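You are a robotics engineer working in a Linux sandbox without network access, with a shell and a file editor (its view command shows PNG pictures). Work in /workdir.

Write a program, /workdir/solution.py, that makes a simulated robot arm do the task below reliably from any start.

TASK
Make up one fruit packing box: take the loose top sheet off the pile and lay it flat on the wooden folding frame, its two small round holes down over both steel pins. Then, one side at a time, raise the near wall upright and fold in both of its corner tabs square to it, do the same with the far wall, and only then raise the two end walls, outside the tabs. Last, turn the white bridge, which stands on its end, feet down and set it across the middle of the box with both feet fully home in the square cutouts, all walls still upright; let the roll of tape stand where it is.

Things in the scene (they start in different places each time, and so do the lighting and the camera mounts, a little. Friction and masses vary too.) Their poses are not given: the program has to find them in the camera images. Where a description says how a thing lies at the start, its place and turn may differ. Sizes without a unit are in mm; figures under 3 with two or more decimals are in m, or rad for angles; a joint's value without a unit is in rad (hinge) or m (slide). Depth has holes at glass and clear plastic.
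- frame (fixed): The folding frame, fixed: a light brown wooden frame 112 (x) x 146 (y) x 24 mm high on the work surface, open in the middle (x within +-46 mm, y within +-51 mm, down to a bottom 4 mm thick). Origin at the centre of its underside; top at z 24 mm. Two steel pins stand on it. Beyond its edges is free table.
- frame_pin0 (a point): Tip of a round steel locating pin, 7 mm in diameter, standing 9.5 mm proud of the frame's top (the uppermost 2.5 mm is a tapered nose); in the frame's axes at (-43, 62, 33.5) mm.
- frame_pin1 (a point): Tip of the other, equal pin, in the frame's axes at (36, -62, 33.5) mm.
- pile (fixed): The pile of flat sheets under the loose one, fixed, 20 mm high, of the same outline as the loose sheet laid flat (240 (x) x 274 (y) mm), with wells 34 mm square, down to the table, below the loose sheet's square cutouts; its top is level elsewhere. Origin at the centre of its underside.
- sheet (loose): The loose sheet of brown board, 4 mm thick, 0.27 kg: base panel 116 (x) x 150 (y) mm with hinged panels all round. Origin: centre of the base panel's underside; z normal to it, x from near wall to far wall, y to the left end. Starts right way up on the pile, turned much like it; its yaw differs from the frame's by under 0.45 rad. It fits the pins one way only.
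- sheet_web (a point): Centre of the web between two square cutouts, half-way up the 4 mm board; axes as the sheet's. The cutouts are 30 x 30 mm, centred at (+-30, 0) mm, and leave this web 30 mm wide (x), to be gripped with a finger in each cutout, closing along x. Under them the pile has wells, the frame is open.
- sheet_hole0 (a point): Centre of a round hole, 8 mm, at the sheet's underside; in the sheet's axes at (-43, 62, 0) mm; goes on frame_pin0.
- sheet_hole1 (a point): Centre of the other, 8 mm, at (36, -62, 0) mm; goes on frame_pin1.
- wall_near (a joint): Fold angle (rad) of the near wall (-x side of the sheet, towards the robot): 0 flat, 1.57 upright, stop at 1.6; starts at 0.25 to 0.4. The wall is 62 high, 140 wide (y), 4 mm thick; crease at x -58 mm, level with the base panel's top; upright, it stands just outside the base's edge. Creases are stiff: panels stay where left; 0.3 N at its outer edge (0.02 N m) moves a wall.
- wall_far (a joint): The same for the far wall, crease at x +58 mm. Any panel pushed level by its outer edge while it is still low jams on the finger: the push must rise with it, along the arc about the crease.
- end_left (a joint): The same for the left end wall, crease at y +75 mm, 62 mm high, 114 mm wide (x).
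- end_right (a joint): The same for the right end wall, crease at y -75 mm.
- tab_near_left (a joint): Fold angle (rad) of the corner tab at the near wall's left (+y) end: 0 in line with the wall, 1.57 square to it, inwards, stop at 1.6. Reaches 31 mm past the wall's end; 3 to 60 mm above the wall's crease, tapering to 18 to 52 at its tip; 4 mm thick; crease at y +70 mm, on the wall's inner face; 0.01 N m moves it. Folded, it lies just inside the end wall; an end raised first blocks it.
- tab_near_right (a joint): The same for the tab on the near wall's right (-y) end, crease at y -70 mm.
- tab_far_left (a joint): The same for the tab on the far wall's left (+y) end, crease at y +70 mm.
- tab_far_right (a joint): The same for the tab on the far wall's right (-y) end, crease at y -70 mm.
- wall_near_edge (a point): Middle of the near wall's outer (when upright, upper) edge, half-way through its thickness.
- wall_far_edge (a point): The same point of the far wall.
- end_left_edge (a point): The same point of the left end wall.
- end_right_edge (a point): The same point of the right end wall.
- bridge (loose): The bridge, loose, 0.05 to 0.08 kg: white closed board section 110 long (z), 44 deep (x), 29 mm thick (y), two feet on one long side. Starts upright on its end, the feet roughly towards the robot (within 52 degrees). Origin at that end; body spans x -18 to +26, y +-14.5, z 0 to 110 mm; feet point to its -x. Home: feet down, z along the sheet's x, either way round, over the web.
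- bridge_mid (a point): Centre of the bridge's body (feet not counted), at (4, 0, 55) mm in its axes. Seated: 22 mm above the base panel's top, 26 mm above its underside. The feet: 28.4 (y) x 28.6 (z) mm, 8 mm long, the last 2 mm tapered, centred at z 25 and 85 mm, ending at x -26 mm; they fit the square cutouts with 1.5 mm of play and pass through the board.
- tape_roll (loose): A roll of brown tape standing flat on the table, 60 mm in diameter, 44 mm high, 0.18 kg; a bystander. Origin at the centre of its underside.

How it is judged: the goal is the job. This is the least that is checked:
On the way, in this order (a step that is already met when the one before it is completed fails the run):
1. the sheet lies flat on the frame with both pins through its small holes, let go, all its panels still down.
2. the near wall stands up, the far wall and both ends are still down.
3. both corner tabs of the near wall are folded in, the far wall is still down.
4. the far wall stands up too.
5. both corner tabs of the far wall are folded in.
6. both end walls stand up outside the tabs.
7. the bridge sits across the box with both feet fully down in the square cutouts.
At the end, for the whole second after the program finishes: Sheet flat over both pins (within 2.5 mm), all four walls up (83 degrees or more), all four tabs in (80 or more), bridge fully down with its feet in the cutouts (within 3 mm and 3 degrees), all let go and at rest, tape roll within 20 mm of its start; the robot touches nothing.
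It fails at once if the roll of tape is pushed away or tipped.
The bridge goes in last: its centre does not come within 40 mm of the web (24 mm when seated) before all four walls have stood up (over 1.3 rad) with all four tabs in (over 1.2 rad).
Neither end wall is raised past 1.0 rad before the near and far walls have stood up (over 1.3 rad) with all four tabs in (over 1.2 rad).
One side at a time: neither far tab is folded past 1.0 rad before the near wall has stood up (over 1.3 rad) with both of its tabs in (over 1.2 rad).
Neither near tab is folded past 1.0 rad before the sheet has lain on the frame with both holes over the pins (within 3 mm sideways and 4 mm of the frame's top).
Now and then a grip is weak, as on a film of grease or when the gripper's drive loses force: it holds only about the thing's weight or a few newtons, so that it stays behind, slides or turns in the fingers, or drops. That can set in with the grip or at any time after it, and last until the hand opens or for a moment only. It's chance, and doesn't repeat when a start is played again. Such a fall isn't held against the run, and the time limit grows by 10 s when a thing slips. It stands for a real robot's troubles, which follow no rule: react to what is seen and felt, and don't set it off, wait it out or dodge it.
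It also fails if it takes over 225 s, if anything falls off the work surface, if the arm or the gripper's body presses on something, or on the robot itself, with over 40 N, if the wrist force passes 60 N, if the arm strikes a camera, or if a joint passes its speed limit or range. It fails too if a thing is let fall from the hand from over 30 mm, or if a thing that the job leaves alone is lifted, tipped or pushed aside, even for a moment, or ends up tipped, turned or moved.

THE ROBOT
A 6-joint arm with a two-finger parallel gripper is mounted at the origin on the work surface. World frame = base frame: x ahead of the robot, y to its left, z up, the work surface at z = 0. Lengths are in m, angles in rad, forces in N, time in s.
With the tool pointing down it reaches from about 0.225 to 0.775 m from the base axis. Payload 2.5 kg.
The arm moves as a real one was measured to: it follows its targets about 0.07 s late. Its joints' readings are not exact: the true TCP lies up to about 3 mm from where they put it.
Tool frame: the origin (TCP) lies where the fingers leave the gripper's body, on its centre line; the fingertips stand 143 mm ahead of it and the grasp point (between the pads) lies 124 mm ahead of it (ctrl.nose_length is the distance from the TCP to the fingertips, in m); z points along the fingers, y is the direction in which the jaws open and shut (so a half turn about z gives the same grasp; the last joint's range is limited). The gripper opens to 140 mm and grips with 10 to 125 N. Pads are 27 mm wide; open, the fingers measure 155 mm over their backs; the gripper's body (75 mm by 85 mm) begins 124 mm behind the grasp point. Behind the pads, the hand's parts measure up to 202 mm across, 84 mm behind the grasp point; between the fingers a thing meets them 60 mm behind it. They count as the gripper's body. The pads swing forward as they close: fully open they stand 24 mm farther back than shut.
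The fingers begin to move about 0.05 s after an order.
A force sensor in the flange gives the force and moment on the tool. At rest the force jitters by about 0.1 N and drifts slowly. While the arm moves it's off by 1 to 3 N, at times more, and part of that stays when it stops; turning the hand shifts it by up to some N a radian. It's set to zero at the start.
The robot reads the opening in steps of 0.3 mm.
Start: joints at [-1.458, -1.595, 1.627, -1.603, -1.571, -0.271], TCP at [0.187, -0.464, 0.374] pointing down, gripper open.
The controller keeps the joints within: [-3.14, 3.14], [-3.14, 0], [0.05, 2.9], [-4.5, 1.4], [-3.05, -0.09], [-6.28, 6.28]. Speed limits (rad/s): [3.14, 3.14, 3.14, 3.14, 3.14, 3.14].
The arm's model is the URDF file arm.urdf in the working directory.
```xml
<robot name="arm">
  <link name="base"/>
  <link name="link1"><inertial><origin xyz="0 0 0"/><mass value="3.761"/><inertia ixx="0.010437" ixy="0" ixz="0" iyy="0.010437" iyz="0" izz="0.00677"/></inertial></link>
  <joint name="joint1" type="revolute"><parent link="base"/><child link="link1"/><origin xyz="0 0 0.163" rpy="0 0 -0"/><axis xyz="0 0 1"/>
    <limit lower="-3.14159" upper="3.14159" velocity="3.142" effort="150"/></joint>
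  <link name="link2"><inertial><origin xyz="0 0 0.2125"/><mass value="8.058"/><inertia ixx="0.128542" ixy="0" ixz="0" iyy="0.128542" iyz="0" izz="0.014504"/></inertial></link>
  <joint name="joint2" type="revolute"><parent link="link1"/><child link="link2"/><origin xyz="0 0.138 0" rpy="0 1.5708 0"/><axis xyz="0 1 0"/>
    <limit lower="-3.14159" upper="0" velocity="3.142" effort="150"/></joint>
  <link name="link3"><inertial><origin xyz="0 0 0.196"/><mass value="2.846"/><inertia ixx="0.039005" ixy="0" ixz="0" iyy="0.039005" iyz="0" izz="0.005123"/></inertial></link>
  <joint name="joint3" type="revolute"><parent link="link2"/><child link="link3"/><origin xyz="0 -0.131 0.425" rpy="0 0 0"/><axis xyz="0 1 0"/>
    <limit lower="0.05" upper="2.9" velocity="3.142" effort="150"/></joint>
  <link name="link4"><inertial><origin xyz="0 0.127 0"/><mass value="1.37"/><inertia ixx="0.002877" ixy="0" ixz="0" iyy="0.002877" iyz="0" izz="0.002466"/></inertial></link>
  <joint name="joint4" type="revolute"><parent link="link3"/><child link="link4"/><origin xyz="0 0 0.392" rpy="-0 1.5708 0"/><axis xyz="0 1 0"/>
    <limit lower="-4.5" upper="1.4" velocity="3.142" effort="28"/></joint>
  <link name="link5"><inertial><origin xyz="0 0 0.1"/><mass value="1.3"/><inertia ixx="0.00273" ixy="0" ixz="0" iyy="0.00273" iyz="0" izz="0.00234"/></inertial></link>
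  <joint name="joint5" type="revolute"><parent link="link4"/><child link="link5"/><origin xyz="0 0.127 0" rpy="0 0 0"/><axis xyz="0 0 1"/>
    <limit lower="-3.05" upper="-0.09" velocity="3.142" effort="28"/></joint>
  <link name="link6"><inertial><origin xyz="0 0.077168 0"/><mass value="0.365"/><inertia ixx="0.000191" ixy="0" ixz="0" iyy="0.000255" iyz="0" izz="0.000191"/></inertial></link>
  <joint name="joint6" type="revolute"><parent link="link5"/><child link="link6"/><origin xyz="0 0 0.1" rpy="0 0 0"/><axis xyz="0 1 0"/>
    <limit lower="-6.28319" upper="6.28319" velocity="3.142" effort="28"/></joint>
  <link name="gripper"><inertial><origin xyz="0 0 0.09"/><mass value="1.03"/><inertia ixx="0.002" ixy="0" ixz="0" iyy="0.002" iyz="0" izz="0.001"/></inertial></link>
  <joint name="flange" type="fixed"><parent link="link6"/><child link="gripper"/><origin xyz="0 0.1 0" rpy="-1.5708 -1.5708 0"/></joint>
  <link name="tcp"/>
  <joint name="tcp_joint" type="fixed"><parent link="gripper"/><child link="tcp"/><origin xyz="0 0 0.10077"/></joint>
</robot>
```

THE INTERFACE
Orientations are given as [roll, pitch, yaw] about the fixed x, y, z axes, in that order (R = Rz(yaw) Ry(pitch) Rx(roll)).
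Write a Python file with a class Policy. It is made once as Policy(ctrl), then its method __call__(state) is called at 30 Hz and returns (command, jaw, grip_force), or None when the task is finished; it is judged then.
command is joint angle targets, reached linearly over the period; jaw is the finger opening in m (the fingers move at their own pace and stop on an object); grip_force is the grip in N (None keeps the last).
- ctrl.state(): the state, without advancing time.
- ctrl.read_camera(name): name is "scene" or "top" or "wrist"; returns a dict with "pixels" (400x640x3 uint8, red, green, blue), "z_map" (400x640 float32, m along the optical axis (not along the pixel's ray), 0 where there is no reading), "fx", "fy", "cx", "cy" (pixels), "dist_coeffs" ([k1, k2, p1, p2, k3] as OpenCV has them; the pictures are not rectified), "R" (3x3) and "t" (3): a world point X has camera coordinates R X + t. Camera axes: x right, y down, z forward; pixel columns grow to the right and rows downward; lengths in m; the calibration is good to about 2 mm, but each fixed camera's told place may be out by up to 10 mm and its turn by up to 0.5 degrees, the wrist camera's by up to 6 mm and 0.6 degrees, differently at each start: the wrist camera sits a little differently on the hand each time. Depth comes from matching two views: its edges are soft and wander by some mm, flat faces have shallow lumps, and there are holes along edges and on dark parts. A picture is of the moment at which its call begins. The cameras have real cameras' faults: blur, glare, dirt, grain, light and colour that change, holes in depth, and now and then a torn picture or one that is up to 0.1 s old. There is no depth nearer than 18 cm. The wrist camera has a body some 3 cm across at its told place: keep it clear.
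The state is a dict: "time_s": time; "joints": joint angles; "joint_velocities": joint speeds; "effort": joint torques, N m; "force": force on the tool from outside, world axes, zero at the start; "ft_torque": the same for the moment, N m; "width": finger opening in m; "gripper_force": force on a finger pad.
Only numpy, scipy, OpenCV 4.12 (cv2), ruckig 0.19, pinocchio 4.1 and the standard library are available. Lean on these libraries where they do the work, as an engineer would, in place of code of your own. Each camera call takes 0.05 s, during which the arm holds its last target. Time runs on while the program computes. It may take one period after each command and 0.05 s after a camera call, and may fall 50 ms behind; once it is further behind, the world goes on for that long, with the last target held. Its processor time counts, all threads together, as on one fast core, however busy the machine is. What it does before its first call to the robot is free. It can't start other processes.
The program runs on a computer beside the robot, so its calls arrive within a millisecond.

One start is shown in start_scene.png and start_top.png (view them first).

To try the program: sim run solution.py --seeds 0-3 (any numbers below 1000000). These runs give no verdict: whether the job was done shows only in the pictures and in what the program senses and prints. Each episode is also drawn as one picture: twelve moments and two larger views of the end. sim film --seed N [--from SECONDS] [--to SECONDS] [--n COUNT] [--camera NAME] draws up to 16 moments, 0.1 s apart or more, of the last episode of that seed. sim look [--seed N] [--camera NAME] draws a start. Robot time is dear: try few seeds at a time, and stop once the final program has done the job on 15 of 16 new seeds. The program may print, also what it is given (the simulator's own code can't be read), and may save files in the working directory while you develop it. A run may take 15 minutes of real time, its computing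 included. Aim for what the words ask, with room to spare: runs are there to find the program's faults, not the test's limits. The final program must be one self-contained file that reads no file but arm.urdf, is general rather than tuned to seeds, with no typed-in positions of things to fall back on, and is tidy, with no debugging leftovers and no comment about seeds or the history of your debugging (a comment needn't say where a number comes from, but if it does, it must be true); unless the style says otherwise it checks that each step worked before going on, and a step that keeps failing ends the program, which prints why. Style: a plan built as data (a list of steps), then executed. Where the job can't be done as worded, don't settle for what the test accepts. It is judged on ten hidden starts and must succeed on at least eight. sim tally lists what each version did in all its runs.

```bash
cd /workdir; ls -la; sim --help; nproc; python3 -V
```

View /workdir/start_scene.png

View /workdir/start_top.png

```text
total 604
drwxr-xr-x  3 agent agent   4096 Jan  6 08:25 .
drwxr-xr-x 23 root  root    4096 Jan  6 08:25 ..
-rw-r--r--  1 agent agent   2854 Jan  1  1970 arm.urdf
drwxr-xr-x  2 agent agent   4096 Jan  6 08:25 pics
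-rw-r--r--  1 agent agent 292687 Jan  1  1970 start_scene.png
-rw-r--r--  1 agent agent 305546 Jan  1  1970 start_top.png
usage: sim [-h] {run,look,film,tally} ...

positional arguments:
  {run,look,film,tally}

options:
  -h, --help            show this help message and exit
4
Python 3.13.15
```

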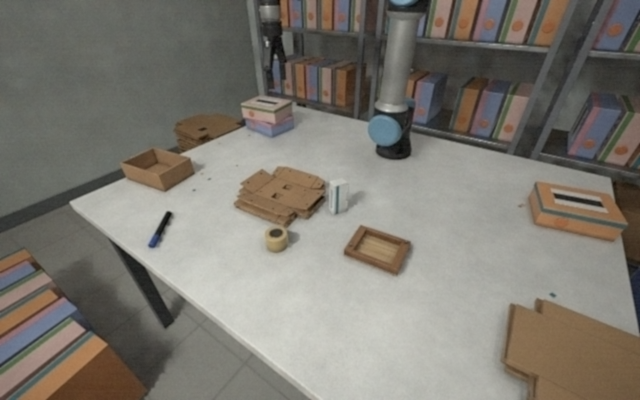

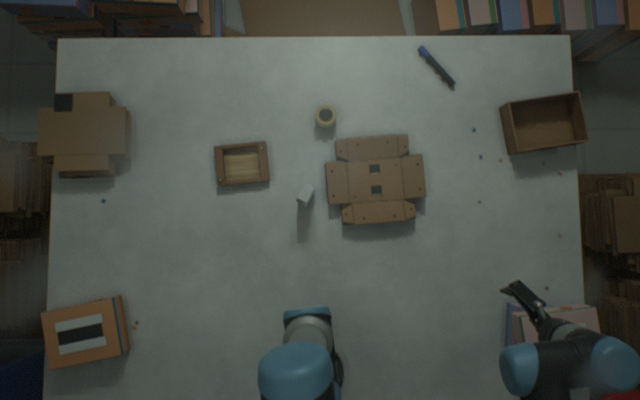

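```bash
cd /workdir; sim run -h; sim look -h; sim film -h; sim tally -h; ls pics; python3 -c "import matplotlib; print('mpl')"; pip list 2>/dev/null
```

```bash
cd /workdir; for s in 1 2 3 4 5 6; do sim look --seed $s --camera top; done; sim look --seed 1 --camera wrist; ls pics
```

```text
usage: sim run [-h] [--seeds SEEDS] [--film] program

positional arguments:
  program

options:
  -h, --help     show this help message and exit
  --seeds SEEDS
  --film
usage: sim look [-h] [--seed SEED] [--camera CAMERA]

options:
  -h, --help       show this help message and exit
  --seed SEED
  --camera CAMERA
usage: sim film [-h] [--seed SEED] [--from START] [--to STOP] [--n N]
                [--camera CAMERA]

options:
  -h, --help       show this help message and exit
  --seed SEED
  --from START
  --to STOP
  --n N
  --camera CAMERA
usage: sim tally [-h] [program]

positional arguments:
  program

options:
  -h, --help  show this help message and exit
Traceback (most recent call last):
  File "<string>", line 1, in <module>
    import matplotlib; print('mpl')
    ^^^^^^^^^^^^^^^^^
ModuleNotFoundError: No module named 'matplotlib'
```

```text
picture: /workdir/pics/look_1.png
picture: /workdir/pics/look_2.png
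picture: /workdir/pics/look_3.png
picture: /workdir/pics/look_4.png
picture: /workdir/pics/look_5.png
picture: /workdir/pics/look_6.png
picture: /workdir/pics/look_7.png
look_1.png
look_2.png
look_3.png
look_4.png
look_5.png
look_6.png
look_7.png
```

```bash
cd /workdir; python3 -c "
import cv2,numpy as np
I=[cv2.imread(f'pics/look_{i}.png') for i in range(1,7)]
print(I[0].shape)
cv2.imwrite('m.png',np.vstack([np.hstack(I[i:i+2]) for i in (0,2,4)]))"
```

View /workdir/m.png

View /workdir/pics/look_7.png

```text
(400, 640, 3)
```

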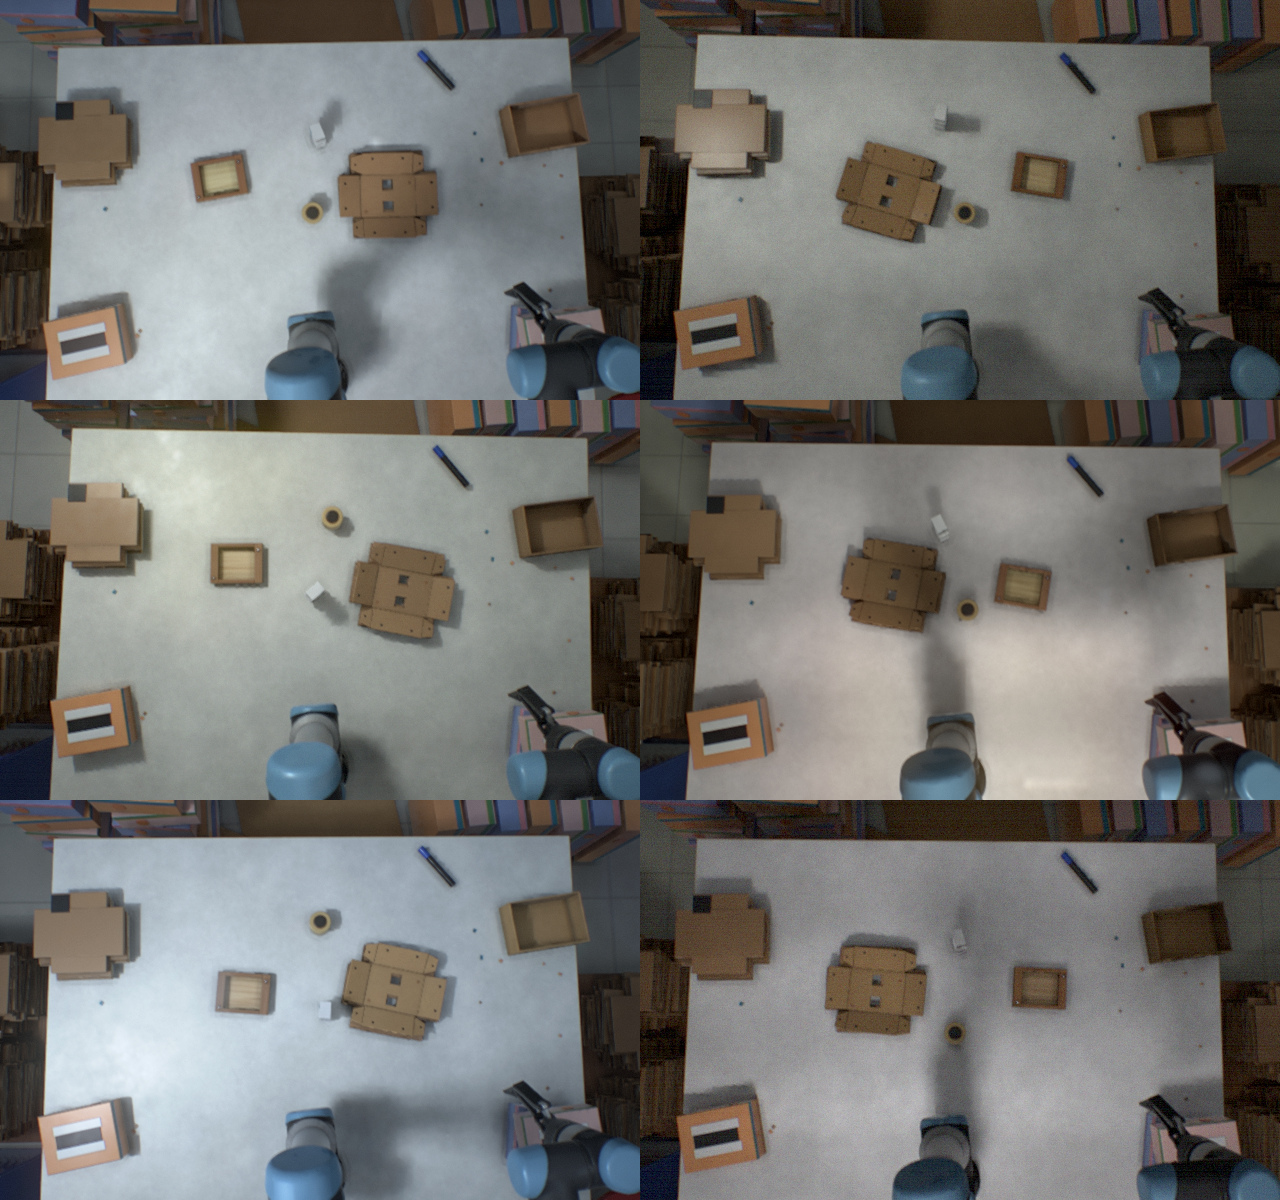

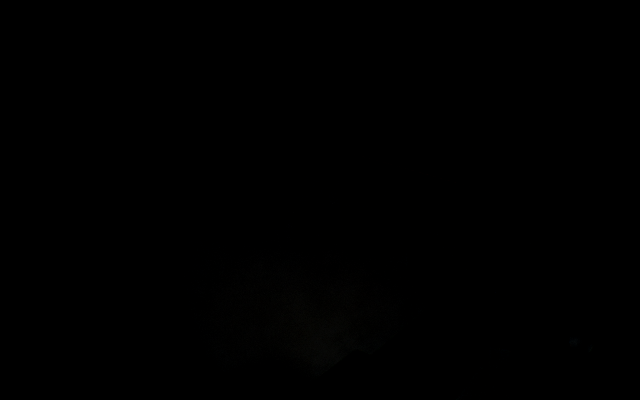

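```bash
mkdir -p /workdir/dev /workdir/data; cd /workdir; cat > dev/p0.py <<'E'
import numpy as np, pickle, pinocchio as pin
class Policy:
    def __init__(s,ctrl):
        s.c=ctrl; s.g=s.run()
    def run(s):
        print([a for a in dir(s.c) if not a.startswith('_')], s.c.nose_length)
        st=s.c.state(); print(st)
        m=pin.buildModelFromUrdf('arm.urdf'); d=m.createData()
        pin.framesForwardKinematics(m,d,np.array(st['joints'])); T=d.oMf[m.getFrameId('tcp')].homogeneous
        print(T)
        out={}
        for n in ('top','scene','wrist'):
            c=s.c.read_camera(n); out[n]=c
            print(n,{k:v for k,v in c.items() if k not in('pixels','z_map')})
        C=np.eye(4); C[:3,:3]=c['R']; C[:3,3]=c['t']
        print(np.linalg.inv(T)@np.linalg.inv(C))
        pickle.dump(out,open('data/p0.pkl','wb'))
        yield st['joints'],0.14,None
    def __call__(s,st): return next(s.g,None)
E
sim run dev/p0.py --seeds 1; python3 -c "
import pickle,cv2,numpy as np
o=pickle.load(open('data/p0.pkl','rb'))
cv2.imwrite('m.png',np.vstack([np.hstack([c['pixels'][...,::-1],cv2.applyColorMap(np.clip(c['z_map']/np.percentile(c['z_map'],90)*200,0,255).astype('u1'),cv2.COLORMAP_TURBO)]) for c in o.values()]))"
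```

View /workdir/m.png

```text
seed 1: ran (1.48 s)
  peaks (forces smoothed over 0.04 s; joint_speed as a share of its limit): {'wrist_N': 0.02, 'joint_speed': 0.0}
  printed:
    ['MotionError', 'nose_length', 'read_camera', 'state'] 0.1431
    {'time_s': 0.0, 'joints': array([-1.4583  , -1.594488,  1.6272  , -1.603512, -1.570788, -0.271284]), 'joint_velocities': array([ 0.00023669,  0.00037727, -0.00011086, -0.00040201,  0.00162396,
            0.00077777]), 'effort': array([ 2.54004983e-02, -2.25163971e+01, -2.36836440e+01, -2.65113840e+00,
            2.29771717e-02,  2.28451057e-02]), 'force': array([0., 0., 0.]), 'ft_torque': array([0.00718672, 0.00479087, 0.00270803]), 'gripper_force': 0.0, 'width': 0.14007}
    [[ 3.74431872e-01 -9.27254427e-01  4.45581414e-06  1.87232139e-01]
     [-9.27254427e-01 -3.74431872e-01  3.20938085e-06 -4.63635268e-01]
     [-1.30751377e-06 -5.33336787e-06 -1.00000000e+00  3.74288144e-01]
     [ 0.00000000e+00  0.00000000e+00  0.00000000e+00  1.00000000e+00]]
    top {'fx': 489.59, 'fy': 489.59, 'cx': 316.41, 'cy': 177.19, 'dist_coeffs': array([0., 0., 0., 0., 0.]), 'R': array([[-0.019965  , -0.99978303, -0.00594149],
           [-0.99482545,  0.02045741, -0.09951797],
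           [ 0.09961792,  0.00392387, -0.99501803]]), 't': array([0.02538112, 0.53986945, 1.33755191])}
    scene {'fx': 291.4111111111111, 'fy': 291.23333333333335, 'cx': 320.6222222222222, 'cy': 203.5888888888889, 'dist_coeffs': array([0., 0., 0., 0., 0.]), 'R': array([[-0.56417843,  0.82561321,  0.00809552],
           [ 0.48275165,  0.33780843, -0.80798286],
           [-0.66981606, -0.45193838, -0.58915037]]), 't': array([ 0.28642508, -0.22599029,  1.22304504])}
    wrist {'fx': 390.76, 'fy': 390.24, 'cx': 317.52, 'cy': 200.43, 'dist_coeffs': array([-0.05217,  0.05894,  0.00016,  0.00083, -0.01939]), 'R': array([[-9.27048467e-01, -3.74940779e-01,  7.42597220e-04],
           [-3.67173022e-01,  9.08240051e-01,  2.00708697e-01],
           [-7.59283320e-02,  1.85794029e-01, -9.79650686e-01]]), 't': array([-0.01911437,  0.46385032,  0.56044558])}
    [[ 5.49003276e-04 -9.79651153e-01 -2.00707042e-01  6.68943260e-02]
     [ 9.99999570e-01  3.87716498e-04  8.42900794e-04  1.84761205e-02]
     [-7.47931303e-04 -2.00707419e-01  9.79650944e-01 -8.16683358e-02]
     [ 0.00000000e+00  0.00000000e+00  0.00000000e+00  1.00000000e+00]]
seed 1 drawn, picture: /workdir/pics/film_1_1.png
1 run
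```

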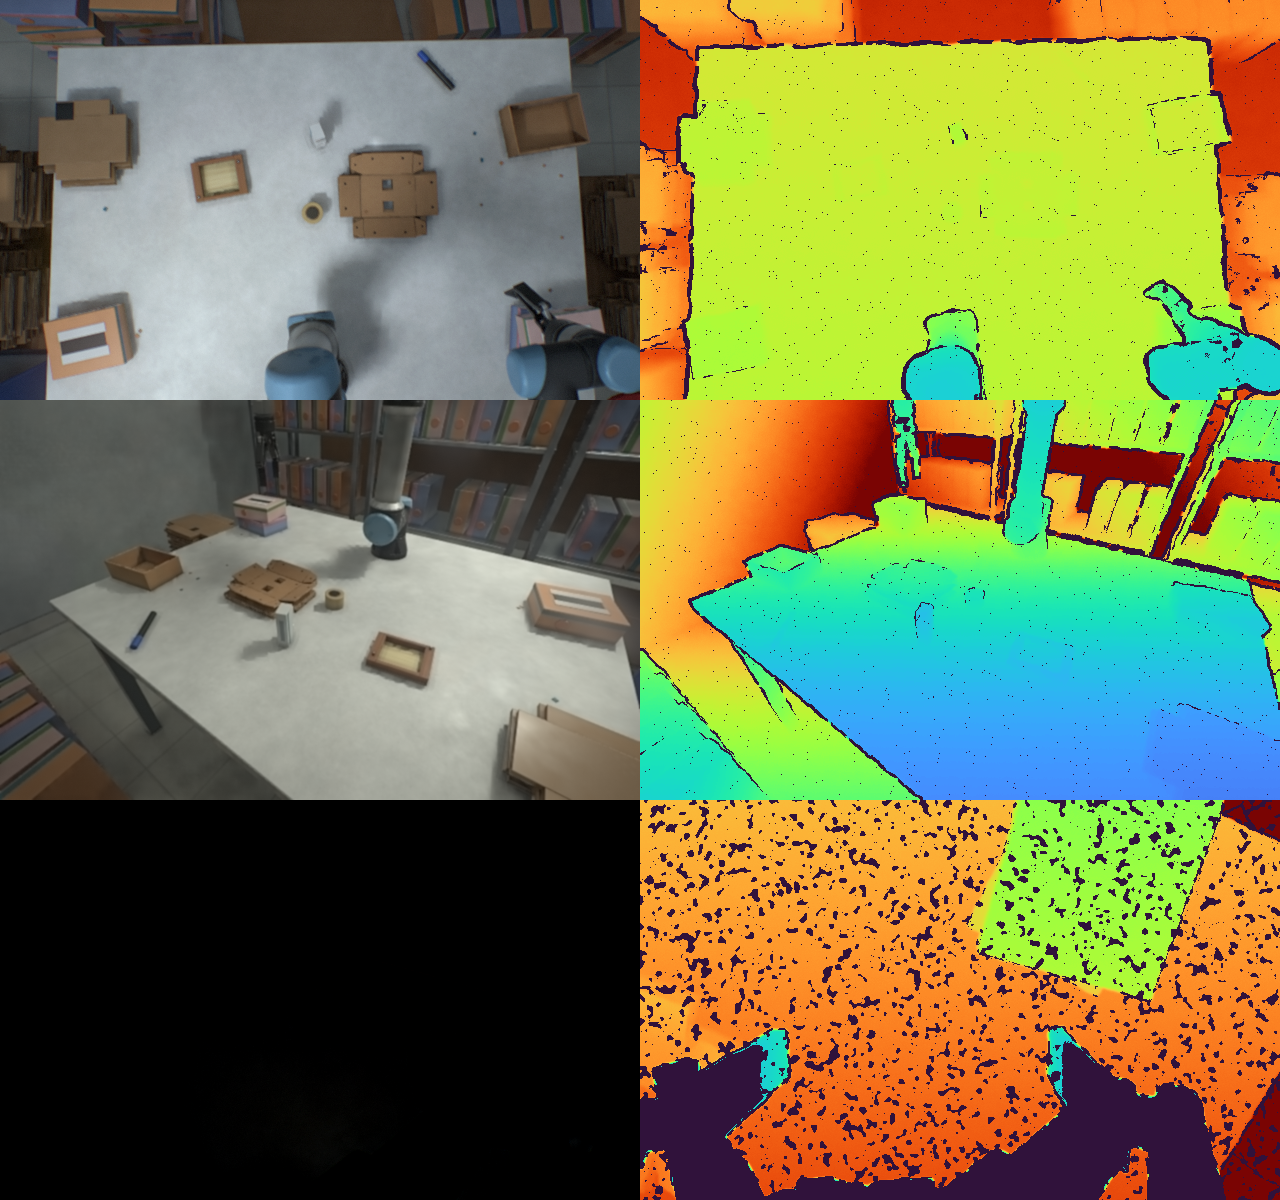

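```bash
cd /workdir; cat > dev/base.py <<'E'
import numpy as np, pickle, pinocchio as pin, cv2
from scipy.spatial.transform import Rotation as Rot
M=pin.buildModelFromUrdf('arm.urdf'); D=M.createData(); F=M.getFrameId('tcp')
def fk(q):
    pin.framesForwardKinematics(M,D,np.array(q,float)); return D.oMf[F].homogeneous.copy()
def ik(T,q):
    q=np.array(q,float); G=pin.SE3(T)
    for i in range(100):
        pin.framesForwardKinematics(M,D,q); e=pin.log6(D.oMf[F].actInv(G)).vector
        if np.linalg.norm(e)<1e-7: break
        J=pin.computeFrameJacobian(M,D,q,F); dq=np.linalg.solve(J.T@J+1e-6*np.eye(6),J.T@e); q+=dq*min(1,.3/np.abs(dq).max())
    return q
def down(p,yaw):
    T=np.eye(4); T[:3,:3]=Rot.from_euler('xyz',[np.pi,0,yaw]).as_matrix(); T[:3,3]=p; return T
class Base:
    def __init__(s,ctrl):
        s.c=ctrl; s.q=np.array(ctrl.state()['joints']); s.jaw=.14; s.f=40; s.g=s.run(); s.out=[]
    def __call__(s,st):
        s.st=st; return next(s.g,None)
    def wait(s,t):
        for i in range(int(t*30)): yield s.q,s.jaw,s.f
    def go(s,T,v=1.2):
        q0=s.q; q1=ik(T,q0); n=int(max(.6,np.abs(q1-q0).max()/v*1.9)*30)
        for i in range(1,n+1):
            u=i/n; s.q=q0+(q1-q0)*(10*u**3-15*u**4+6*u**5); yield s.q,s.jaw,s.f
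        yield from s.wait(.3)
    def snap(s,n='wrist'):
        c=s.c.read_camera(n); st=s.c.state(); c['T']=fk(st['joints']); c['st']=st; c['name']=n; s.out.append(c); print(n,round(st['time_s'],2),c['pixels'].mean().round(1))
E
cat dev/base.py > dev/p1.py; cat >> dev/p1.py <<'E'
class Policy(Base):
    def run(s):
        s.snap('top'); s.snap(); yield from s.wait(.5); s.snap()
        for p,yaw,j in [([.49,-.19,.25],0,.14),([.49,-.19,.19],0,.06),([.52,.28,.25],0,.0),([.52,.28,.18],0,0),([.6,.0,.28],0,.14)]:
            s.jaw=j
            yield from s.go(down(np.array(p)+[0,0,0],yaw)); s.snap(); print(s.q.round(2))
        s.snap('scene')
        pickle.dump(s.out,open('data/p1.pkl','wb'))
E
cat > dev/show.py <<'E'
import pickle,cv2,numpy as np,sys
o=pickle.load(open(sys.argv[1],'rb'))
idx=[int(a) for a in sys.argv[2:]] or range(len(o))
I=[o[i]['pixels'][...,::-1] for i in idx]
if len(I)%2: I.append(I[0]*0)
cv2.imwrite('m.png',np.vstack([np.hstack(I[i:i+2]) for i in range(0,len(I),2)]))
E
sim run dev/p1.py --seeds 1; python3 dev/show.py data/p1.pkl 1 2 3 4 5 6 7 8
```

View /workdir/m.png

```text
seed 1: ran (8.42 s)
  peaks (forces smoothed over 0.04 s; joint_speed as a share of its limit): {'wrist_N': 4.11, 'joint_speed': 0.38}
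  printed:
    top 0.05 120.8
    wrist 0.1 0.1
    wrist 0.65 0.1
    wrist 2.3 4.9
    [-0.63 -1.48  1.83 -1.92 -1.57 -0.63]
    wrist 3.25 6.5
    [-0.63 -1.41  1.93 -2.08 -1.57 -0.63]
    wrist 5.0 0.6
    [ 0.27 -1.32  1.65 -1.89 -1.57  0.27]
    wrist 5.95 4.0
    [ 0.27 -1.26  1.76 -2.07 -1.57  0.27]
    wrist 7.07 0.4
    [-0.23 -1.32  1.57 -1.81 -1.57 -0.23]
    scene 7.12 112.7
seed 1 drawn, picture: /workdir/pics/film_2_1.png
1 run
```

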